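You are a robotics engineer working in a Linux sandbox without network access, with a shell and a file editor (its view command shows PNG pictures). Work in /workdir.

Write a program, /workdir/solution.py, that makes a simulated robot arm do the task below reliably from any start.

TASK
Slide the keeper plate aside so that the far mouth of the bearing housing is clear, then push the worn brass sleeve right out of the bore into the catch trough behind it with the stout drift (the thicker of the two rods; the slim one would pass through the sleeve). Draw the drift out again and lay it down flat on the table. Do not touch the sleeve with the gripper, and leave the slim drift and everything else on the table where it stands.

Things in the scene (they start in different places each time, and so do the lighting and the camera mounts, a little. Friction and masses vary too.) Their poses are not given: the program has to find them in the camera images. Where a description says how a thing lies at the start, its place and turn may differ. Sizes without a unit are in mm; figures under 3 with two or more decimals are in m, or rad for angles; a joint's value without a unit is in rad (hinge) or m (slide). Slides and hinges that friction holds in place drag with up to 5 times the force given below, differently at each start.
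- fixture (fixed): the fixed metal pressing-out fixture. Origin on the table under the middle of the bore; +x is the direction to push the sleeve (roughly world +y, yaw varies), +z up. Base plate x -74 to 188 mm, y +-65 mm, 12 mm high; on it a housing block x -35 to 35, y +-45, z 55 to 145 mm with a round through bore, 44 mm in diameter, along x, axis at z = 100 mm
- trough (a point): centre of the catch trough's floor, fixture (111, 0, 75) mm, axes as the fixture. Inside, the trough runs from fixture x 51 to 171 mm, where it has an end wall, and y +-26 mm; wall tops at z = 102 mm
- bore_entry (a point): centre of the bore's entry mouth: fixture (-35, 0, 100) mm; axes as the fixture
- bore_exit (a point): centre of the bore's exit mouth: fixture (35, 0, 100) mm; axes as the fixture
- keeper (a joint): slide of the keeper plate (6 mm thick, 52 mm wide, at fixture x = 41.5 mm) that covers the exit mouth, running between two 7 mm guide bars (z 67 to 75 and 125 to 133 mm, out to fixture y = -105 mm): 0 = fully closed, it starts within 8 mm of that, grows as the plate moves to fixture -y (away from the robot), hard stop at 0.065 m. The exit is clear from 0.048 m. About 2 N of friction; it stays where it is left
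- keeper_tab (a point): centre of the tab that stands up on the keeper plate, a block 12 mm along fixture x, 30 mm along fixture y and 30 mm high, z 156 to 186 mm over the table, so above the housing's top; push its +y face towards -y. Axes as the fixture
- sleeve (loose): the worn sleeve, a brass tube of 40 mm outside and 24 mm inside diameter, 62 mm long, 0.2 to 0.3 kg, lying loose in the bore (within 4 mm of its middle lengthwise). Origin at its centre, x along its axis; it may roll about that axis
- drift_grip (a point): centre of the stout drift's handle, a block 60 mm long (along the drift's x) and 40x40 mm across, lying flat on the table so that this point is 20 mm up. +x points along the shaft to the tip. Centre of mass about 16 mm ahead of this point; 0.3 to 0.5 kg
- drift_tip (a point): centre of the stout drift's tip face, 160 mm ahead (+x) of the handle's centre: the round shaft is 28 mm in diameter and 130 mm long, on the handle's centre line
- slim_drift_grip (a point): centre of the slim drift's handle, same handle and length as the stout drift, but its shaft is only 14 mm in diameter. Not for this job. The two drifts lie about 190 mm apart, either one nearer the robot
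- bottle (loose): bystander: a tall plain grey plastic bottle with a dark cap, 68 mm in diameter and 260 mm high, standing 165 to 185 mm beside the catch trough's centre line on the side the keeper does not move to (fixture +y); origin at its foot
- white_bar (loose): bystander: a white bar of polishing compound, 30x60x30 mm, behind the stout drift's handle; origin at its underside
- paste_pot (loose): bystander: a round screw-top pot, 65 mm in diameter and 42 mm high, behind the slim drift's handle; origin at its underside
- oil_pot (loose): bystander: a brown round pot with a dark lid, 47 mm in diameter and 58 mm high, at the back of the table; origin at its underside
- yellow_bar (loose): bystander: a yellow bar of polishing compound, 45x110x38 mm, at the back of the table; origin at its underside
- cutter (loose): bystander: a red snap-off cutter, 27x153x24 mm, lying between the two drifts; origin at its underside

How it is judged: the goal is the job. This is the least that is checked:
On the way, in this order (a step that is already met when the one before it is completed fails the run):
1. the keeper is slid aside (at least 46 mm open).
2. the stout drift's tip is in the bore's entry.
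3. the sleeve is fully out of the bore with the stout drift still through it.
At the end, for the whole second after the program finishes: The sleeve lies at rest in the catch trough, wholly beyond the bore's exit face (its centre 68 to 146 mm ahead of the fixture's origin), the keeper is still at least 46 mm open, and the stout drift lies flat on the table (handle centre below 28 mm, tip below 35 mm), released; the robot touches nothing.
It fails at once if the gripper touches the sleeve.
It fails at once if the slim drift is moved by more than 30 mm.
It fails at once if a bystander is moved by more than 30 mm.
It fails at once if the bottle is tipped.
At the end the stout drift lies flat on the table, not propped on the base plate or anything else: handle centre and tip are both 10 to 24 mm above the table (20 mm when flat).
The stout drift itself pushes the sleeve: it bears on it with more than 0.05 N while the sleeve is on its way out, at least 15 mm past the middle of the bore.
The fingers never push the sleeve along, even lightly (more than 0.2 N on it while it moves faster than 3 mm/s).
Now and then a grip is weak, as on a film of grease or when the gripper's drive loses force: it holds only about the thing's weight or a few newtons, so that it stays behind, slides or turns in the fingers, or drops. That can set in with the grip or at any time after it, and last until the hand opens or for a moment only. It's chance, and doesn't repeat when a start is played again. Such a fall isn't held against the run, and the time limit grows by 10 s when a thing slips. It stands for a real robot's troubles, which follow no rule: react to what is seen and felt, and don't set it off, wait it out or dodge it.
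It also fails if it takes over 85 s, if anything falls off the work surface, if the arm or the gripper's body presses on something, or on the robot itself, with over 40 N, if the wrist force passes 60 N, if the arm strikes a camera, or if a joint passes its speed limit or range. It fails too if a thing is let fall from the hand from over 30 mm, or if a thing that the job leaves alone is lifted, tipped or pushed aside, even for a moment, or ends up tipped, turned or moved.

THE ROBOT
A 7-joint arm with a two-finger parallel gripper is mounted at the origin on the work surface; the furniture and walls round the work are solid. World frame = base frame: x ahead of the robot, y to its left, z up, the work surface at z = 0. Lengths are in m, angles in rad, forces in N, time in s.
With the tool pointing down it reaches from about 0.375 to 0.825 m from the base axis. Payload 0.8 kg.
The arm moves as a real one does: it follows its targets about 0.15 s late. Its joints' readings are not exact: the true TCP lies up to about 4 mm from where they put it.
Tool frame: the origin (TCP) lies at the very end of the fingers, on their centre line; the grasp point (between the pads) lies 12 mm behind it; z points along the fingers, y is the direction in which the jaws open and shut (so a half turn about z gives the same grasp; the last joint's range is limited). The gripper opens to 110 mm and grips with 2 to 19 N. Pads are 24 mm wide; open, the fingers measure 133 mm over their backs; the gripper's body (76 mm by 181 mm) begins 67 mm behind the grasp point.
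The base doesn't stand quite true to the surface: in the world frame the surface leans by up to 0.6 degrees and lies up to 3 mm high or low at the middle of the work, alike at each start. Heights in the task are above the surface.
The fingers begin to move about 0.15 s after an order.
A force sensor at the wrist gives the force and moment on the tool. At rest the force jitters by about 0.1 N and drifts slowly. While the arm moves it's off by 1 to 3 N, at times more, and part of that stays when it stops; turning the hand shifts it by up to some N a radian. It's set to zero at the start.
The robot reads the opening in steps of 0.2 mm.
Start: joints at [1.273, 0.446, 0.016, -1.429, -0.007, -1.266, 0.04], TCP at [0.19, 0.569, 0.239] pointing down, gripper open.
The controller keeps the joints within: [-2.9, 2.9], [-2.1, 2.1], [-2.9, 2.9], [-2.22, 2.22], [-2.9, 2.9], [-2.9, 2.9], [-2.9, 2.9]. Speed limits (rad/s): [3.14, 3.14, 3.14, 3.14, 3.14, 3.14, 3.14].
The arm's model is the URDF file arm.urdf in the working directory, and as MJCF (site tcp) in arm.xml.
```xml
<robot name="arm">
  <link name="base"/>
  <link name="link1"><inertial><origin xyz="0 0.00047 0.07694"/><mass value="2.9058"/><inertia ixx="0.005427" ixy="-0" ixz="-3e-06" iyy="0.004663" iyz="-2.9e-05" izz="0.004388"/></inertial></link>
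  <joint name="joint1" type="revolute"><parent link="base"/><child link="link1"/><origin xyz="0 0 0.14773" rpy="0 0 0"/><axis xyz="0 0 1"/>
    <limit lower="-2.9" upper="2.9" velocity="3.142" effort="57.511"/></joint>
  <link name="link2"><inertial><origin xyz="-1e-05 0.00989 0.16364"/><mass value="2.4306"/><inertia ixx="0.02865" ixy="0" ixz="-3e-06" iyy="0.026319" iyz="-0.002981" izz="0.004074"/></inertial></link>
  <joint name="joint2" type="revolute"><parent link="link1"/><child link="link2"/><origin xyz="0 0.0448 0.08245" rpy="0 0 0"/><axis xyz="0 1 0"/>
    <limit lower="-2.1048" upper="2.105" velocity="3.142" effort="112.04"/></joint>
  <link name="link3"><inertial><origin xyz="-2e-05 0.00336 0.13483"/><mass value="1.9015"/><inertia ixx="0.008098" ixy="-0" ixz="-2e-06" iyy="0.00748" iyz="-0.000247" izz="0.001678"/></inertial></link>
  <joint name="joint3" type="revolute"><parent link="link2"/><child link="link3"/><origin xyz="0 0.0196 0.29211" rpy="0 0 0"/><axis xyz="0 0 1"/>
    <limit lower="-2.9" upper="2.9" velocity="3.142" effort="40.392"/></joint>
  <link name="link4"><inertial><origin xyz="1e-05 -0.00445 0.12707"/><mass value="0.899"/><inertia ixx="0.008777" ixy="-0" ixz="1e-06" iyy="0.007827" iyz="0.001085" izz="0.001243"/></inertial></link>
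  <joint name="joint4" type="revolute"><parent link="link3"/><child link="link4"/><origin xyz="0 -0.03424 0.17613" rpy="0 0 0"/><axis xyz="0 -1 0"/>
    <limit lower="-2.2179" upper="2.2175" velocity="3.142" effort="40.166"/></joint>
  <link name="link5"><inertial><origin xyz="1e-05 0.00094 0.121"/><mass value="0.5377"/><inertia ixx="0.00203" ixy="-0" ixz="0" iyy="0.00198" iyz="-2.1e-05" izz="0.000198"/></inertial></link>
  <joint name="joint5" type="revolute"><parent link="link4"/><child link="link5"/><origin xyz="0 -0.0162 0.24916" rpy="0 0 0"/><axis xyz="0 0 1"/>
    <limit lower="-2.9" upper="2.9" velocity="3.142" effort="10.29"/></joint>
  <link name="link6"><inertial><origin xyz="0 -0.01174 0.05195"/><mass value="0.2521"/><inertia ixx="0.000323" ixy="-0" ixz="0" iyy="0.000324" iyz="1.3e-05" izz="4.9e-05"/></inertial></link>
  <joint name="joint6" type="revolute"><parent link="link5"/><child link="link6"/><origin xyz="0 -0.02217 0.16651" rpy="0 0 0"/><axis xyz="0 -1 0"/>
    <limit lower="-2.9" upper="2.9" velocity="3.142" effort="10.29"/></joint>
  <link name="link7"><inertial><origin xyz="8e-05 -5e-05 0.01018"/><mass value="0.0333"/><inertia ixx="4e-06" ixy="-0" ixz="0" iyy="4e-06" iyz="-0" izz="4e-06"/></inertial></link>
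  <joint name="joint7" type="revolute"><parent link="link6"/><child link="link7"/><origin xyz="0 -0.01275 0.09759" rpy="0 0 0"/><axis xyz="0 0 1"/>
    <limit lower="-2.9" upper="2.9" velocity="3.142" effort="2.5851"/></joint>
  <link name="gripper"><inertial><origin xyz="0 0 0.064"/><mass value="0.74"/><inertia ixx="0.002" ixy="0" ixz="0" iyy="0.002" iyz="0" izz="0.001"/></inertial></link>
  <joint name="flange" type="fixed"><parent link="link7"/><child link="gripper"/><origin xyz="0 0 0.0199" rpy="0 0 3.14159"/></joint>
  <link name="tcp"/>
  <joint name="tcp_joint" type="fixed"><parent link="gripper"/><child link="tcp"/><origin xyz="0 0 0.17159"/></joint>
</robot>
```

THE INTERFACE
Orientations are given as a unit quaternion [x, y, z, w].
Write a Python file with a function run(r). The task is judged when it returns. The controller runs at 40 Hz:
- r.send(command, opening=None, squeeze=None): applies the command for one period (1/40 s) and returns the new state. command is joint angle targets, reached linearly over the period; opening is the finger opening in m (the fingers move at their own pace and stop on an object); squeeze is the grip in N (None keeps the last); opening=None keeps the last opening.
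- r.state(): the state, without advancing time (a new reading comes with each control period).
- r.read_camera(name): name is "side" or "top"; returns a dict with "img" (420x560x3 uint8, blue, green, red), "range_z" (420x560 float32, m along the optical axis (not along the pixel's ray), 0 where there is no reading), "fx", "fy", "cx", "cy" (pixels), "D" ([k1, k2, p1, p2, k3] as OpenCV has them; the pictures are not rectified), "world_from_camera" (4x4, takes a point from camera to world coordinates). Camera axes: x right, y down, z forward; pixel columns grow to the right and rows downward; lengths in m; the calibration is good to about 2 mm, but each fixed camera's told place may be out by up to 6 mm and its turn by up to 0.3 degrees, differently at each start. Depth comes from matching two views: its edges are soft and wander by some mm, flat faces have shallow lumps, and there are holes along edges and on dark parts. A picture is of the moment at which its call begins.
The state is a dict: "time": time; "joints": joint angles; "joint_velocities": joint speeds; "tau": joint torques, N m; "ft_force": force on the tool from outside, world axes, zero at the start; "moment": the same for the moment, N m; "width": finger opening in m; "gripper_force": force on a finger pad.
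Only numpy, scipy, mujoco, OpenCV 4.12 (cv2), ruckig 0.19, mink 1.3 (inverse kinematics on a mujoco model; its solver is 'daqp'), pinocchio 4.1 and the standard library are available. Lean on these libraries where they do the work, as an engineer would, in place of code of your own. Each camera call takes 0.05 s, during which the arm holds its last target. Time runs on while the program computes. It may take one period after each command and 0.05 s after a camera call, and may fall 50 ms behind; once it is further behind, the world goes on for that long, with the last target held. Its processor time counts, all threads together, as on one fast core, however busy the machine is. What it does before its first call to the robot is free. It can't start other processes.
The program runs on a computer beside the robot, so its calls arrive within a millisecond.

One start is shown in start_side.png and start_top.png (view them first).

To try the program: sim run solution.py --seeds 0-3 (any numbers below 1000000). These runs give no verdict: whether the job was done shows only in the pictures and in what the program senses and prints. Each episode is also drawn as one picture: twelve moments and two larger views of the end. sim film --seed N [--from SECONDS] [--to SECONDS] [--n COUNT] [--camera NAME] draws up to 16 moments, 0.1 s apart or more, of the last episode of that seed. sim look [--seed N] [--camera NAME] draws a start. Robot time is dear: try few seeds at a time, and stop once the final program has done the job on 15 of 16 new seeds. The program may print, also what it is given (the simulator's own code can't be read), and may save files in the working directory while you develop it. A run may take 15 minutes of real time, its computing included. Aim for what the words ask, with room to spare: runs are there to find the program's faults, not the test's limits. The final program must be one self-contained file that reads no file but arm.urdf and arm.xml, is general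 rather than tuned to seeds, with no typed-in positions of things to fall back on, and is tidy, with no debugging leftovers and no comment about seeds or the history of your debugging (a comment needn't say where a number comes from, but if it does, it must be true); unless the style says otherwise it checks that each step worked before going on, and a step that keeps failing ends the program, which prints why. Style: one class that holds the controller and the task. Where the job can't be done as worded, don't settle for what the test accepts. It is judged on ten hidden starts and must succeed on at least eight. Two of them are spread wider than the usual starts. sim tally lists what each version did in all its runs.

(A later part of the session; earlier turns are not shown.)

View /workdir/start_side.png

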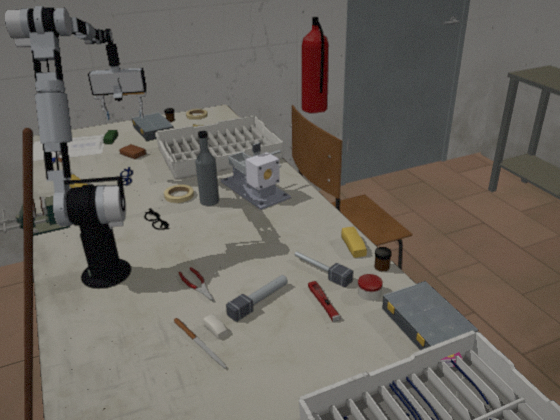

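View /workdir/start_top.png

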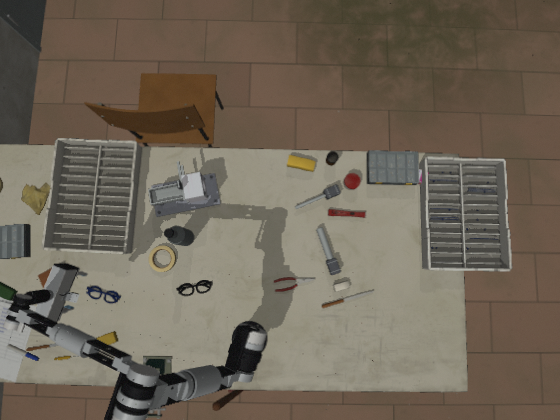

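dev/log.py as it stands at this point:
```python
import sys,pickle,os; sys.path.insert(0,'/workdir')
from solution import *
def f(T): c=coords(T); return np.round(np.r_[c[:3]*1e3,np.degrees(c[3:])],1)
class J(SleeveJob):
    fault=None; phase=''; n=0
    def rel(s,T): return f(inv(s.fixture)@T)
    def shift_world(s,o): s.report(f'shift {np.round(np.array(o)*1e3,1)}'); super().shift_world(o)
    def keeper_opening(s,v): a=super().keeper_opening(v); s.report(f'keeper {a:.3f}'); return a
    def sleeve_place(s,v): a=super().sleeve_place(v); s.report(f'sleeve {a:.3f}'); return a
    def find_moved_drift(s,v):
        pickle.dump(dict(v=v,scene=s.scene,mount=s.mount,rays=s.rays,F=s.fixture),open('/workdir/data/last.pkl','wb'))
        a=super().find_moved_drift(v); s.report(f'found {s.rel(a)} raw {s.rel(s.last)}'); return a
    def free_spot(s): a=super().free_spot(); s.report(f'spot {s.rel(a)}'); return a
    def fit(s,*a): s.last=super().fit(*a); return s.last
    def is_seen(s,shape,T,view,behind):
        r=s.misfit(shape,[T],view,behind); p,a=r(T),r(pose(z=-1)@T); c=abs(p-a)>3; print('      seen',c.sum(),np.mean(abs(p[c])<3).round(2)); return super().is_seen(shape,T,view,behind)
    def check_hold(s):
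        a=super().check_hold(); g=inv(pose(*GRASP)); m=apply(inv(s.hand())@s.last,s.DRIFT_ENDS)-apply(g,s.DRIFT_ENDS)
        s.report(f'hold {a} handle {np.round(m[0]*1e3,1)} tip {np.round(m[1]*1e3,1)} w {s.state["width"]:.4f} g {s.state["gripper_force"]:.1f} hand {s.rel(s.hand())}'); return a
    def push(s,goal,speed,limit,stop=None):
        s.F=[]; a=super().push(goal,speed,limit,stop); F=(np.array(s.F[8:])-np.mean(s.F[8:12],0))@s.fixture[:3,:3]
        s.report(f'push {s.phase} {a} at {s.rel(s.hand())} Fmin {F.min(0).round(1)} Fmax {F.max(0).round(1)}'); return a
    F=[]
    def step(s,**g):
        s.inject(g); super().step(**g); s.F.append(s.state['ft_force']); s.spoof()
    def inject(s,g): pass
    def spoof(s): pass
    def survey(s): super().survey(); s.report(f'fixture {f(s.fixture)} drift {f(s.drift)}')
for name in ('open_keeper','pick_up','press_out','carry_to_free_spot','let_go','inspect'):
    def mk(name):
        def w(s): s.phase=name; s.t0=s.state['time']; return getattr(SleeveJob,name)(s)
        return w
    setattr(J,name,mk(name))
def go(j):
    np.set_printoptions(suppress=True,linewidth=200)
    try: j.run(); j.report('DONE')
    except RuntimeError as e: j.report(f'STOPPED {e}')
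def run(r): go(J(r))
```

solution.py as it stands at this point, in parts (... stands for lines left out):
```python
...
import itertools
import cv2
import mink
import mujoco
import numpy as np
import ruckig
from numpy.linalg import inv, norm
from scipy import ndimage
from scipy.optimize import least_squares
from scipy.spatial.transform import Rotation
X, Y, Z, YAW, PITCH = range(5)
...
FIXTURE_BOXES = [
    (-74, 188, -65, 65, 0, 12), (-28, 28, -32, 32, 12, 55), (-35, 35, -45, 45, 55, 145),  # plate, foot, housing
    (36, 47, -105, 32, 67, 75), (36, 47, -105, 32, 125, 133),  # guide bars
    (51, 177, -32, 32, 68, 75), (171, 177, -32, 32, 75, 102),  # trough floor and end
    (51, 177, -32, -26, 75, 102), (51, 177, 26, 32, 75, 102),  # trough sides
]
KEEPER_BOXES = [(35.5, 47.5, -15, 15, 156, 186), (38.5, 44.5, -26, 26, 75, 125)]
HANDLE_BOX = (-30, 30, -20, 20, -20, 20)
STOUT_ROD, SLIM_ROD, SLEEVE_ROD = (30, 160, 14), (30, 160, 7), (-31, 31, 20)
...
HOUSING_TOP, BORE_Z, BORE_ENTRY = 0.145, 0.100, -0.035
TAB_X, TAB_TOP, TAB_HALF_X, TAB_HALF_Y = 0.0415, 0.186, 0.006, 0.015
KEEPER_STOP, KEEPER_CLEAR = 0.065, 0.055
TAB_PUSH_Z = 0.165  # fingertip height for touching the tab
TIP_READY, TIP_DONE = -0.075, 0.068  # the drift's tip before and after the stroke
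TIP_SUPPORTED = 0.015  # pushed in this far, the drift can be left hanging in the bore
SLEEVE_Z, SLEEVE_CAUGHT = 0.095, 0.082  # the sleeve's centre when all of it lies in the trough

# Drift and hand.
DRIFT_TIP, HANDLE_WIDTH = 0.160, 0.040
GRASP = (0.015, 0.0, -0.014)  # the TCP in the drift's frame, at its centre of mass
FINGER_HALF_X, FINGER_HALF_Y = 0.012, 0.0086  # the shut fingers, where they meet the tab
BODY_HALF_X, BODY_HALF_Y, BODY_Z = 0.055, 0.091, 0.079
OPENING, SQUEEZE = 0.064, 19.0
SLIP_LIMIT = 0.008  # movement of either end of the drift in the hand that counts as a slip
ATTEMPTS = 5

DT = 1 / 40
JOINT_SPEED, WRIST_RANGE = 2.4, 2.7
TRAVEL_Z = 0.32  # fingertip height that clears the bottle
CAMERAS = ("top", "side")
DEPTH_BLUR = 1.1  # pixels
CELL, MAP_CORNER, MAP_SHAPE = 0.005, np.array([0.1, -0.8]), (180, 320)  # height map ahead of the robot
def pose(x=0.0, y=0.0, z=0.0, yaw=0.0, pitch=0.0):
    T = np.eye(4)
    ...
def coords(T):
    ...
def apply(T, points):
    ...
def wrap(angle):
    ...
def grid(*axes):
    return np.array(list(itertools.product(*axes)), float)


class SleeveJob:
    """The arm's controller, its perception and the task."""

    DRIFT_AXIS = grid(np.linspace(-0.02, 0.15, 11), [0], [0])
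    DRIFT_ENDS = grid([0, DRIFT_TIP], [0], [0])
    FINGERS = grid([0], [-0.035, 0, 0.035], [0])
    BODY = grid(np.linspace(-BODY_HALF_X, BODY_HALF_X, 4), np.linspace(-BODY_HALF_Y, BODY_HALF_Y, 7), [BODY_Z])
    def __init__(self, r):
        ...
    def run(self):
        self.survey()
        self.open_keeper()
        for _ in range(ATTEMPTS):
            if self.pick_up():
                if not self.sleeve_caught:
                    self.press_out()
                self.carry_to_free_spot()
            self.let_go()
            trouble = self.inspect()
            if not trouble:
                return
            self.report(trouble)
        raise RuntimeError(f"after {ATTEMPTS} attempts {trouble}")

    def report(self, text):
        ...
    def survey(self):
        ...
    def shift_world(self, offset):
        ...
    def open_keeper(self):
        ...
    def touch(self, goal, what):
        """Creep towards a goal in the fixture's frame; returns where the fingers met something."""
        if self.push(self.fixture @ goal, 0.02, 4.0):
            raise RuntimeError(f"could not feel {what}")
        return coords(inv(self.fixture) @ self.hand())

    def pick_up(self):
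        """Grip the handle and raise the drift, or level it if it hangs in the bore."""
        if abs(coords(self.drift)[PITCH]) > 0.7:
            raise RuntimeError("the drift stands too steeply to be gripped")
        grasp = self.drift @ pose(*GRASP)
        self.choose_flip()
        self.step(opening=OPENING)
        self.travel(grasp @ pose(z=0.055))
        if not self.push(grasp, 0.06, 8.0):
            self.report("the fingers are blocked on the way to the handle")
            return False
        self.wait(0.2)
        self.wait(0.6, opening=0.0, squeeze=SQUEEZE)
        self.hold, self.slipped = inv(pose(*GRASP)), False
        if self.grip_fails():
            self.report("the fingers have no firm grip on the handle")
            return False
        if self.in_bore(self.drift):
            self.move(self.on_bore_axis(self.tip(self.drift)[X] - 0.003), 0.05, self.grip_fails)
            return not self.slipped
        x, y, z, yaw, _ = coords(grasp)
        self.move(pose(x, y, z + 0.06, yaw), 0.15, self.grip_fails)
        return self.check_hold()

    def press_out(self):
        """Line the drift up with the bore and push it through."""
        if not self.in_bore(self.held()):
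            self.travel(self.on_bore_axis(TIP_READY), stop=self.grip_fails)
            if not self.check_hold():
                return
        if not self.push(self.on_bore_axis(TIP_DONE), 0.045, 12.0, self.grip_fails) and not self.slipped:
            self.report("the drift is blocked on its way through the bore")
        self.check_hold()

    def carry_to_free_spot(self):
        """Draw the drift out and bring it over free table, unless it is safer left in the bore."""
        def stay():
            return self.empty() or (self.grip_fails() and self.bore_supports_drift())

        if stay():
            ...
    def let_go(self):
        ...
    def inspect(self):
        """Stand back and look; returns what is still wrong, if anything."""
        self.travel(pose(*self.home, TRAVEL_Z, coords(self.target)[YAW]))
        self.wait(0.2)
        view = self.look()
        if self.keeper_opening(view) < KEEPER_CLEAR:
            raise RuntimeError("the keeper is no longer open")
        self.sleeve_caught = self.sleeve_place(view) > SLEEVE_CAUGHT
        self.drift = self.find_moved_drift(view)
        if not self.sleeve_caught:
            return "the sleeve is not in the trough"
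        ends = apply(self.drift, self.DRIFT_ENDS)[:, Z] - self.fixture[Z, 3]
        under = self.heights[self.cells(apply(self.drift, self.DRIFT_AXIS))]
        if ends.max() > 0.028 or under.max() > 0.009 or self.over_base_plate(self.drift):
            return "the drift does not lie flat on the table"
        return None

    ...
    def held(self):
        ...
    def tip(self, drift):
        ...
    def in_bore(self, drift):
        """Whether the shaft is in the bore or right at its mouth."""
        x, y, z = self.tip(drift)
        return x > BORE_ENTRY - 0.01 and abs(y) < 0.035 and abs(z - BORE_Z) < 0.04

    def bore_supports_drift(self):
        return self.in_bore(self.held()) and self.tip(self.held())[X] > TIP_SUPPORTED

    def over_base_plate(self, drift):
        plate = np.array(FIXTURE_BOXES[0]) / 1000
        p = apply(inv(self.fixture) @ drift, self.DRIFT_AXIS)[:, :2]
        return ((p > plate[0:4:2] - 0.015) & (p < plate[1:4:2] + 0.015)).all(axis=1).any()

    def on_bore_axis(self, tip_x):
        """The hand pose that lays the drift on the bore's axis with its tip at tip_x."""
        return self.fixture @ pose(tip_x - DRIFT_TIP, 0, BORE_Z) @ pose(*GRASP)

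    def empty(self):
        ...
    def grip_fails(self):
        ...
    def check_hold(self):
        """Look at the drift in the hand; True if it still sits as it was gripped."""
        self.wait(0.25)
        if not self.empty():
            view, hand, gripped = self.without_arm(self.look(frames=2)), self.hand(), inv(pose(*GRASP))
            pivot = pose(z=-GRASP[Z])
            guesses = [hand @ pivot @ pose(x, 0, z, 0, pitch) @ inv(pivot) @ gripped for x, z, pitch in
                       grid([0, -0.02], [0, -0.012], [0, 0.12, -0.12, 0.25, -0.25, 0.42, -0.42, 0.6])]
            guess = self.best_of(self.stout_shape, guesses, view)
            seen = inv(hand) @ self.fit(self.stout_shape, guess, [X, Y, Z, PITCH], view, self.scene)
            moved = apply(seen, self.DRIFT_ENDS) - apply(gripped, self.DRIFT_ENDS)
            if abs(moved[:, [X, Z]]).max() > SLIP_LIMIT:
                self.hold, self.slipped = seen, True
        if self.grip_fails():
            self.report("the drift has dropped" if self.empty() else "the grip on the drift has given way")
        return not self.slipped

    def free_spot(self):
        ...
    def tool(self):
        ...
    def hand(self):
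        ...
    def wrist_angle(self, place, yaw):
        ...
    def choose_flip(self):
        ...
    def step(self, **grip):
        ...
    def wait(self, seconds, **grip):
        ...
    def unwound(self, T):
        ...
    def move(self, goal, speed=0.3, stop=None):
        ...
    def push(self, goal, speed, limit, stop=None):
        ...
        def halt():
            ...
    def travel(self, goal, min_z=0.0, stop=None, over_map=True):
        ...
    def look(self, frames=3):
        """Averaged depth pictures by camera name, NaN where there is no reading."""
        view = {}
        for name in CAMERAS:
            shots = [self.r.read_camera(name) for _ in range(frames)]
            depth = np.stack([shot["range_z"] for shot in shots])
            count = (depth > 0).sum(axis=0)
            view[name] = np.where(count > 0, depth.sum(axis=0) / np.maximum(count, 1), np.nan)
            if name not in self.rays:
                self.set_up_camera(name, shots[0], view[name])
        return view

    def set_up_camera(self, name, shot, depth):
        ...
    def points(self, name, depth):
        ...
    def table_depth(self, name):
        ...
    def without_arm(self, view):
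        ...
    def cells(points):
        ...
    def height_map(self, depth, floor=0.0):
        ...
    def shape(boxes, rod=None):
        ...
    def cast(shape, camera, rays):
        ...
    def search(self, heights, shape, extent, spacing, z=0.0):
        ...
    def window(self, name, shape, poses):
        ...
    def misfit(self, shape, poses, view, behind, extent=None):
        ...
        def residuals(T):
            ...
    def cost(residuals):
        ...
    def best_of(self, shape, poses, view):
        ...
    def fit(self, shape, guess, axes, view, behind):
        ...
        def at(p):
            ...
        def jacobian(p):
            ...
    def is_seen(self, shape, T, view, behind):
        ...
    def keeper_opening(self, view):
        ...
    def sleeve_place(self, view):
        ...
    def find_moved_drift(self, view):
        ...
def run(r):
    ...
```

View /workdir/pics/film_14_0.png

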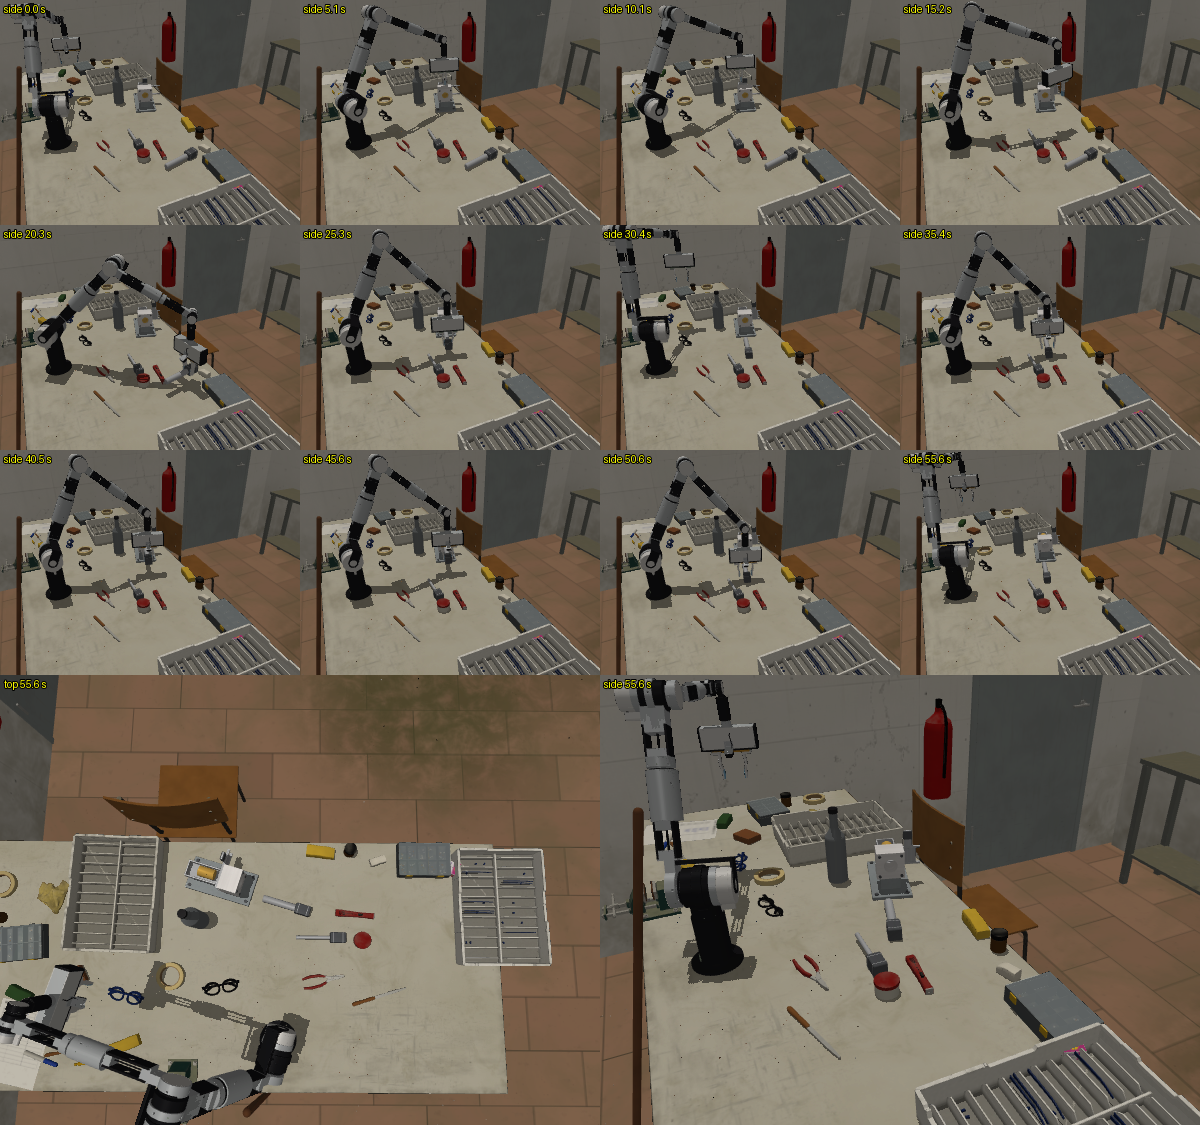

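```bash
cd /workdir; python - <<'E'
s=open('solution.py').read()
def rep(a,b):
    global s
    assert s.count(a)==1,a
    s=s.replace(a,b)
rep('''        grasp = self.drift @ pose(*GRASP)
        self.choose_flip()
        self.step(opening=OPENING)
        self.travel(grasp @ pose(z=0.055))
        if not self.push(grasp, 0.06, 8.0):
            self.report("the fingers are blocked on the way to the handle")
            return False
        self.wait(0.2)
''','''        if not self.straddle_handle():
            self.report("the fingers are blocked on the way to the handle")
            return False
        self.wait(0.2)
''')
rep("x, y, z, yaw, _ = coords(grasp)","x, y, z, yaw, _ = coords(self.target)")
rep('''    def press_out(self):''','''    def straddle_handle(self):
        """Bring the open fingers round the handle, feeling for the table if the drift lies on it."""
        grasp = self.drift @ pose(*GRASP)
        self.choose_flip()
        self.step(opening=OPENING)
        self.travel(grasp @ pose(z=0.05))
        if not self.lies_flat(self.drift):
            return self.push(grasp, 0.035, TOUCH_FORCE)
        if not self.push(grasp @ pose(z=-0.016), 0.035, TOUCH_FORCE):
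            table = self.hand()[Z, 3]
            if table > self.fixture[Z, 3] + 0.01:
                return False
            grasp[Z, 3] = table + HANDLE_WIDTH / 2 + GRASP[Z]
        return self.move(grasp)

    def press_out(self):''')
rep("0.02, 4.0):","0.02, TOUCH_FORCE):")
rep("OPENING, SQUEEZE = 0.064, 19.0","OPENING, SQUEEZE, TOUCH_FORCE = 0.064, 19.0, 6.0")
rep('''        ends = apply(self.drift, self.DRIFT_ENDS)[:, Z] - self.fixture[Z, 3]
        under = self.heights[self.cells(apply(self.drift, self.DRIFT_AXIS))]
        if ends.max() > 0.028 or under.max() > 0.009 or self.over_base_plate(self.drift):
''','''        if not self.lies_flat(self.drift):
''')
rep('''    def over_base_plate(self, drift):
        plate = np.array(FIXTURE_BOXES[0]) / 1000
        p = apply(inv(self.fixture) @ drift, self.DRIFT_AXIS)[:, :2]
        return ((p > plate[0:4:2] - 0.015) & (p < plate[1:4:2] + 0.015)).all(axis=1).any()
''','''    def lies_flat(self, drift):
        """Whether the drift is at table height, with nothing under it that could prop it up."""
        low, high = np.reshape(FIXTURE_BOXES[0], (3, 2))[:2].T / 1000
        p = apply(inv(self.fixture) @ drift, self.DRIFT_AXIS)
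        on_plate = ((p[:, :2] > low - 0.012) & (p[:, :2] < high + 0.012)).all(axis=1).any()
        under = self.heights[self.cells(apply(drift, self.DRIFT_AXIS))]
        return p[:, Z].max() < 0.026 and np.sort(under)[-2] < 0.009 and not on_plate
''')
rep('''            moved = apply(seen, self.DRIFT_ENDS) - apply(gripped, self.DRIFT_ENDS)
''','''            hidden = max(0.0, self.tip(self.held())[X] - BORE_ENTRY) if self.in_bore(self.held()) else 0.0
            ends = grid([0, DRIFT_TIP - hidden], [0], [0])
            moved = apply(seen, ends) - apply(gripped, ends)
''')
rep("    DRIFT_ENDS = grid([0, DRIFT_TIP], [0], [0])\n","")
rep('''                self.set_up_camera(name, shots[0], view[name])
''','''                self.set_up_camera(name, shots[0], view[name])
        self.state = self.r.state()
''')
open('solution.py','w').write(s)
E
sed -i 's/^    fault=None;/    DRIFT_ENDS=grid([0,.16],[0],[0]); fault=None;/' dev/log.py
cat > dev/fault.py <<'E'
import sys; sys.path.insert(0,'/workdir/dev')
from log import *
class K(J):
    # fault = (phase, condition(job), kind, duration); 'weak' = 2 N squeeze with the pad reading left at 19, 'open' = fingers part slightly
    on=None; done=False
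    def inject(s,g):
        ph,cond,kind,dur=s.fault
        if s.done: return
        if s.on is None and s.hold is not None and s.phase==ph and cond(s): s.on=s.state['time']; s.report(f'*** FAULT {kind} tip {s.tip(s.held()).round(3)}')
        if s.on is not None:
            if s.hold is None: s.done=True; g['squeeze']=19; return
            if s.state['time']-s.on>dur: s.done=True; g.update(squeeze=19,opening=0); return
            if kind=='open': g['opening']=.0415
            else: g['squeeze']=2
    def spoof(s):
        if s.on is not None and (not s.done or s.state['time']-s.on<s.fault[3]+.5) and s.fault[2]!='drive' and s.hold is not None: s.state['gripper_force']=19.
    def shift_world(s,o): SleeveJob.shift_world(s,o)
tx=lambda s:s.tip(s.held())[0]
FAULTS=dict(
 lift=('pick_up',lambda s:True,'weak',99),
 carry=('press_out',lambda s:s.state['time']-s.t0>.8,'weak',99),
 dropcarry=('press_out',lambda s:s.state['time']-s.t0>1.2,'open',.5),
 push=('press_out',lambda s:s.in_bore(s.held()) and tx(s)>-.03,'weak',99),
 dropdeep=('press_out',lambda s:s.in_bore(s.held()) and tx(s)>.02,'open',.6),
 dropshallow=('press_out',lambda s:s.in_bore(s.held()) and tx(s)>-.025,'open',.6),
 drivedeep=('press_out',lambda s:s.in_bore(s.held()) and tx(s)>.03,'drive',99),
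 draw=('carry_to_free_spot',lambda s:tx(s)<.05,'weak',99),
 dropout=('carry_to_free_spot',lambda s:tx(s)<-.045,'open',.5),
)
def run(r):
    j=K(r); j.fault=FAULTS[open('/workdir/dev/which').read().strip()]; go(j)
E
cat > dev/ft.sh <<'E'
cd /workdir; echo $1 > dev/which; echo "=== $1"; sim run dev/fault.py --seeds $2-$2 | grep -v -e open_keeper -e 'keeper 0' -e '^1 run' -e printed
E
bash dev/ft.sh carry 3; bash dev/ft.sh push 4; bash dev/ft.sh dropdeep 5
```

```text
=== carry
seed 3: ran (52.7 s, 1.62 s of it while the program computed)
  peaks (forces smoothed over 0.04 s; joint_speed as a share of its limit): {'wrist_N': 22.81, 'joint_speed': 0.38}
          seen 4546 0.91
          seen 1059 1.0
    0.5 s: fixture [548.1  24.8   0.   92.6  -0. ] drift [ 573.5 -295.7   20.    89.7   -0. ]
    18.4 s: push pick_up False at [-306.3  -11.7   -0.9   -2.9   -0. ] Fmin [-0.9 -1.  -0.7] Fmax [ 1.3  2.4 12.8]
    20.6 s: hold True handle [0.6 2.2 1.6] tip [0.6 2.2 1. ] w 0.0400 g 19.0 hand [-306.1  -11.4   64.8   -2.9   -0. ]
    21.4 s: *** FAULT weak tip [-0.162 -0.02   0.101]
    21.8 s: the drift has dropped
    21.8 s: hold False handle [-53.7  -4.1 -22.2] tip [-53.8  -9.4 -22.4] w 0.0005 g 19.0 hand [-251.6   -5.7   88.4   -1.     0.1]
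    26.5 s: sleeve -0.000
          seen 924 1.0
    26.5 s: found [-281.5   -9.2   20.    -2.4   -0. ] raw [-281.5   -9.2   17.8   -2.4    0.3]
    26.5 s: the sleeve is not in the trough
    32.1 s: push pick_up False at [-266.9   -9.6   -0.8   -2.4    0. ] Fmin [-0.3 -0.8 -0.7] Fmax [ 1.9  2.8 12.7]
    34.4 s: hold True handle [-0.1  2.4  1.3] tip [-0.1  2.4  2.4] w 0.0400 g 19.0 hand [-266.1   -9.7   64.8   -2.4   -0. ]
    35.9 s: hold True handle [0.1 1.5 0.2] tip [0.1 1.5 0.8] w 0.0400 g 19.0 hand [-219.7   -0.3   86.     0.    -0. ]
    39.7 s: push press_out True at [-80.1   0.   86.    0.    0. ] Fmin [-1.1 -0.8 -0.4] Fmax [0.5 1.1 0.8]
    40.1 s: hold True handle [ 2.6  1.3 -1.2] tip [2.4 1.3 7. ] w 0.0400 g 19.0 hand [-77.2   0.   86.   -0.    0. ]
    42.5 s: push carry_to_free_spot True at [-215.9    0.    86.    -0.1    0. ] Fmin [-0.4 -1.2 -0.9] Fmax [1.9 0.6 0.7]
    43.0 s: hold True handle [0.9 1.7 0.3] tip [0.9 1.7 1.1] w 0.0400 g 19.0 hand [-219.8    0.1   86.    -0.    -0. ]
    43.0 s: spot [-277.   -48.1    0.2   -0.    -0. ]
    46.0 s: push let_go True at [-261.7  -48.2    6.5    0.    -0. ] Fmin [-0.8 -0.8 -0.6] Fmax [0.5 0.6 0.6]
    51.1 s: sleeve 0.099
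          seen 999 1.0
    51.1 s: found [-278.4  -46.1   20.    -0.6   -0. ] raw [-278.4  -46.1   19.1   -0.6    0.9]
    51.1 s: DONE
seed 3 drawn, picture: /workdir/pics/film_15_3.png
=== push
seed 4: ran (52.13 s, 1.48 s of it while the program computed)
  peaks (forces smoothed over 0.04 s; joint_speed as a share of its limit): {'wrist_N': 31.65, 'joint_speed': 0.69}
          seen 3939 0.96
          seen 1019 1.0
    0.5 s: fixture [631.7  40.6   0.   75.   -0. ] drift [ 409.5 -258.5   20.    83.3   -0. ]
    18.6 s: push pick_up False at [-331.7  139.4   -1.2    8.3   -0. ] Fmin [-0.8 -0.5 -0.8] Fmax [ 2.4  7.  28.7]
    20.8 s: hold True handle [0.6 2.6 2.3] tip [ 0.6  2.6 -1.7] w 0.0400 g 18.9 hand [-331.5  139.9   64.4    8.2   -0. ]
    22.9 s: hold True handle [1.2 1.9 2.6] tip [ 1.2  1.9 -0.8] w 0.0400 g 18.9 hand [-220.4    0.2   86.3   -0.    -0. ]
    24.7 s: *** FAULT weak tip [-0.029  0.     0.1  ]
    26.8 s: push press_out True at [-79.8  -0.   86.    0.   -0. ] Fmin [-0.9 -0.5 -0.8] Fmax [0.7 0.9 0.4]
    27.2 s: the grip on the drift has given way
    27.2 s: hold False handle [1.3 2.6 2.2] tip [ 1.1  2.6 -7.1] w 0.0400 g 2.0 hand [-77.    0.1  86.   -0.   -0. ]
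    28.1 s: push let_go True at [-76.2  -3.3  77.3  -0.   -0.1] Fmin [-0.7 -0.5 -0.4] Fmax [0.2 0.3 0.8]
    32.8 s: sleeve 0.099
          seen 593 0.99
    32.8 s: found [-89.8   3.7  78.7  -1.3 -12.9] raw [-89.8   3.7  78.7  -1.3 -12.9]
    32.8 s: the drift does not lie flat on the table
    37.7 s: push pick_up True at [-72.6   3.4  71.1  -1.3 -13. ] Fmin [-0.7 -0.5 -0.9] Fmax [0.3 1.  0.5]
    42.0 s: push carry_to_free_spot True at [-216.7    0.1   86.    -0.    -0. ] Fmin [-0.6 -1.2 -0.8] Fmax [0.8 0.5 0.7]
    42.5 s: the grip on the drift has given way
    42.5 s: hold False handle [0.7 1.1 1.5] tip [0.4 1.1 9.9] w 0.0413 g 18.0 hand [-220.5    0.1   86.     0.    -0. ]
    42.5 s: spot [-277.4   83.     0.1    0.    -0. ]
    45.7 s: push let_go True at [-262.4   83.     6.5    0.    -0. ] Fmin [-0.7 -0.5 -1.1] Fmax [0.5 1.1 1.6]
    50.6 s: sleeve 0.102
          seen 886 1.0
    50.6 s: found [-279.7   83.6   20.    -0.3   -0. ] raw [-279.7   83.6   17.8   -0.3   -0.1]
    50.6 s: DONE
seed 4 drawn, picture: /workdir/pics/film_16_4.png
=== dropdeep
seed 5: ran (85.63 s, 2.56 s of it while the program computed)
  peaks (forces smoothed over 0.04 s; joint_speed as a share of its limit): {'wrist_N': 27.03, 'joint_speed': 0.39}
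          seen 3875 0.96
          seen 905 1.0
    0.5 s: fixture [595.4  97.8   0.   82.1  -0. ] drift [ 537.2 -170.5   20.    80.8   -0. ]
    18.2 s: push pick_up False at [-258.6   20.2   -1.1   -1.2   -0. ] Fmin [-0.7 -0.5 -0.7] Fmax [ 1.6  6.8 23.1]
    20.4 s: hold True handle [2.3 1.7 0.7] tip [ 2.3  1.7 -1.4] w 0.0400 g 19.0 hand [-258.6   20.6   64.5   -1.2   -0. ]
    21.9 s: hold True handle [-1.   2.4  2. ] tip [-1.   2.4 -1.8] w 0.0400 g 19.0 hand [-220.6    0.2   86.1   -0.1    0. ]
    24.6 s: *** FAULT open tip [0.02  0.001 0.101]
    25.5 s: push press_out False at [-87.3  -0.1  86.1   0.   -0. ] Fmin [-1.4 -0.6 -0.7] Fmax [0.5 1.1 4.9]
    25.7 s: the drift has dropped
    25.7 s: hold False handle [-136.9    3.     2.2] tip [-137.     2.5   -1.8] w 0.0030 g 19.0 hand [-84.6  -0.1  86.    0.1  -0. ]
    30.0 s: sleeve 0.060
          seen 807 1.0
    30.0 s: found [-197.8    5.2   20.    -3.2   -0. ] raw [-197.8    5.2   19.9   -3.2   -0.9]
    30.0 s: the sleeve is not in the trough
    35.0 s: push pick_up True at [-182.7    4.4    8.7   -3.1   -0. ] Fmin [-0.6 -0.6 -0.6] Fmax [0.4 0.4 0.8]
    36.9 s: hold True handle [ 2.   0.7 -0.9] tip [1.9 0.7 2.5] w 0.0400 g 19.0 hand [-183.2    4.8   65.6   -3.2    0. ]
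    38.0 s: push press_out False at [-179.1    4.6   69.    -3.4    0.6] Fmin [-12.3  -0.5  -1. ] Fmax [0.3 0.4 0.4]
    38.0 s: the drift is blocked on its way through the bore
    38.4 s: hold True handle [ 1.9  1.8 -0.8] tip [1.8 1.8 3.1] w 0.0400 g 19.0 hand [-179.1    3.3   70.1   -3.3    0.6]
    39.5 s: push carry_to_free_spot True at [-214.5    5.3   68.9   -3.3    0.5] Fmin [-0.2 -1.2 -0.8] Fmax [3.1 0.2 0.8]
    40.0 s: hold True handle [1.4 0.8 0.3] tip [ 1.4  0.8 -0.7] w 0.0400 g 19.0 hand [-219.4    5.9   69.    -3.3    0.6]
    40.0 s: spot [-270.9   52.1   -0.    -3.3   -0. ]
    42.7 s: push let_go True at [-256.    51.3    6.4   -3.3    0. ] Fmin [-0.4 -0.8 -1.1] Fmax [0.7 0.5 0.7]
    47.6 s: sleeve 0.060
          seen 861 1.0
    47.6 s: found [-271.7   52.1   20.    -3.4   -0. ] raw [-271.7   52.1   17.3   -3.4   -0.5]
    47.6 s: the sleeve is not in the trough
    53.0 s: push pick_up False at [-256.9   51.3   -1.1   -3.4    0. ] Fmin [-0.3 -0.5 -0.9] Fmax [ 2.3  6.4 24.4]
    55.2 s: hold True handle [2.3 0.8 0.7] tip [ 2.2  0.8 -4.6] w 0.0400 g 19.0 hand [-256.9   51.6   64.5   -3.4    0. ]
    56.9 s: hold True handle [-0.4  1.6  1.9] tip [-0.5  1.6 -1.8] w 0.0400 g 19.0 hand [-220.4    0.2   86.2   -0.     0. ]
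    60.6 s: push press_out True at [-79.7  -0.   86.    0.   -0. ] Fmin [-0.9 -0.5 -0.9] Fmax [0.9 0.9 0.9]
    61.1 s: the grip on the drift has given way
    61.1 s: hold False handle [10.4  2.6 -1.1] tip [10.2  2.6  5.3] w 0.0400 g 19.0 hand [-76.9   0.   86.    0.   -0. ]
    62.0 s: push let_go True at [-76.   -3.4  77.2   0.   -0.1] Fmin [-0.4 -0.5 -0.1] Fmax [0.2 0.7 0.5]
    66.5 s: sleeve 0.099
          seen 599 1.0
    66.5 s: found [-91.3   0.2  75.1  -0.9 -14.1] raw [-91.3   0.2  75.1  -0.9 -14.1]
    66.5 s: the drift does not lie flat on the table
    71.3 s: push pick_up True at [-74.2  -0.   67.9  -0.9 -14.1] Fmin [-0.9 -0.5 -0.8] Fmax [0.4 0.7 0.9]
    75.7 s: push carry_to_free_spot True at [-215.3    0.9   86.    -0.    -0. ] Fmin [-0.8 -1.6 -2.1] Fmax [1.1 0.5 0.6]
    76.1 s: hold True handle [-1.5  2.2  2.4] tip [-1.5  2.2  2. ] w 0.0400 g 19.0 hand [-220.5    0.9   86.4    0.    -0. ]
    76.1 s: spot [-272.1   46.3   -0.     0.    -0. ]
    79.2 s: push let_go True at [-257.1   46.3    6.5    0.    -0. ] Fmin [-0.4 -0.9 -0.1] Fmax [0.9 0.4 1.1]
    84.1 s: sleeve 0.102
          seen 854 1.0
    84.1 s: found [-273.3   46.6   20.    -0.6   -0. ] raw [-273.3   46.6   17.3   -0.6   -0.4]
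    84.1 s: DONE
seed 5 drawn, picture: /workdir/pics/film_17_5.png
```

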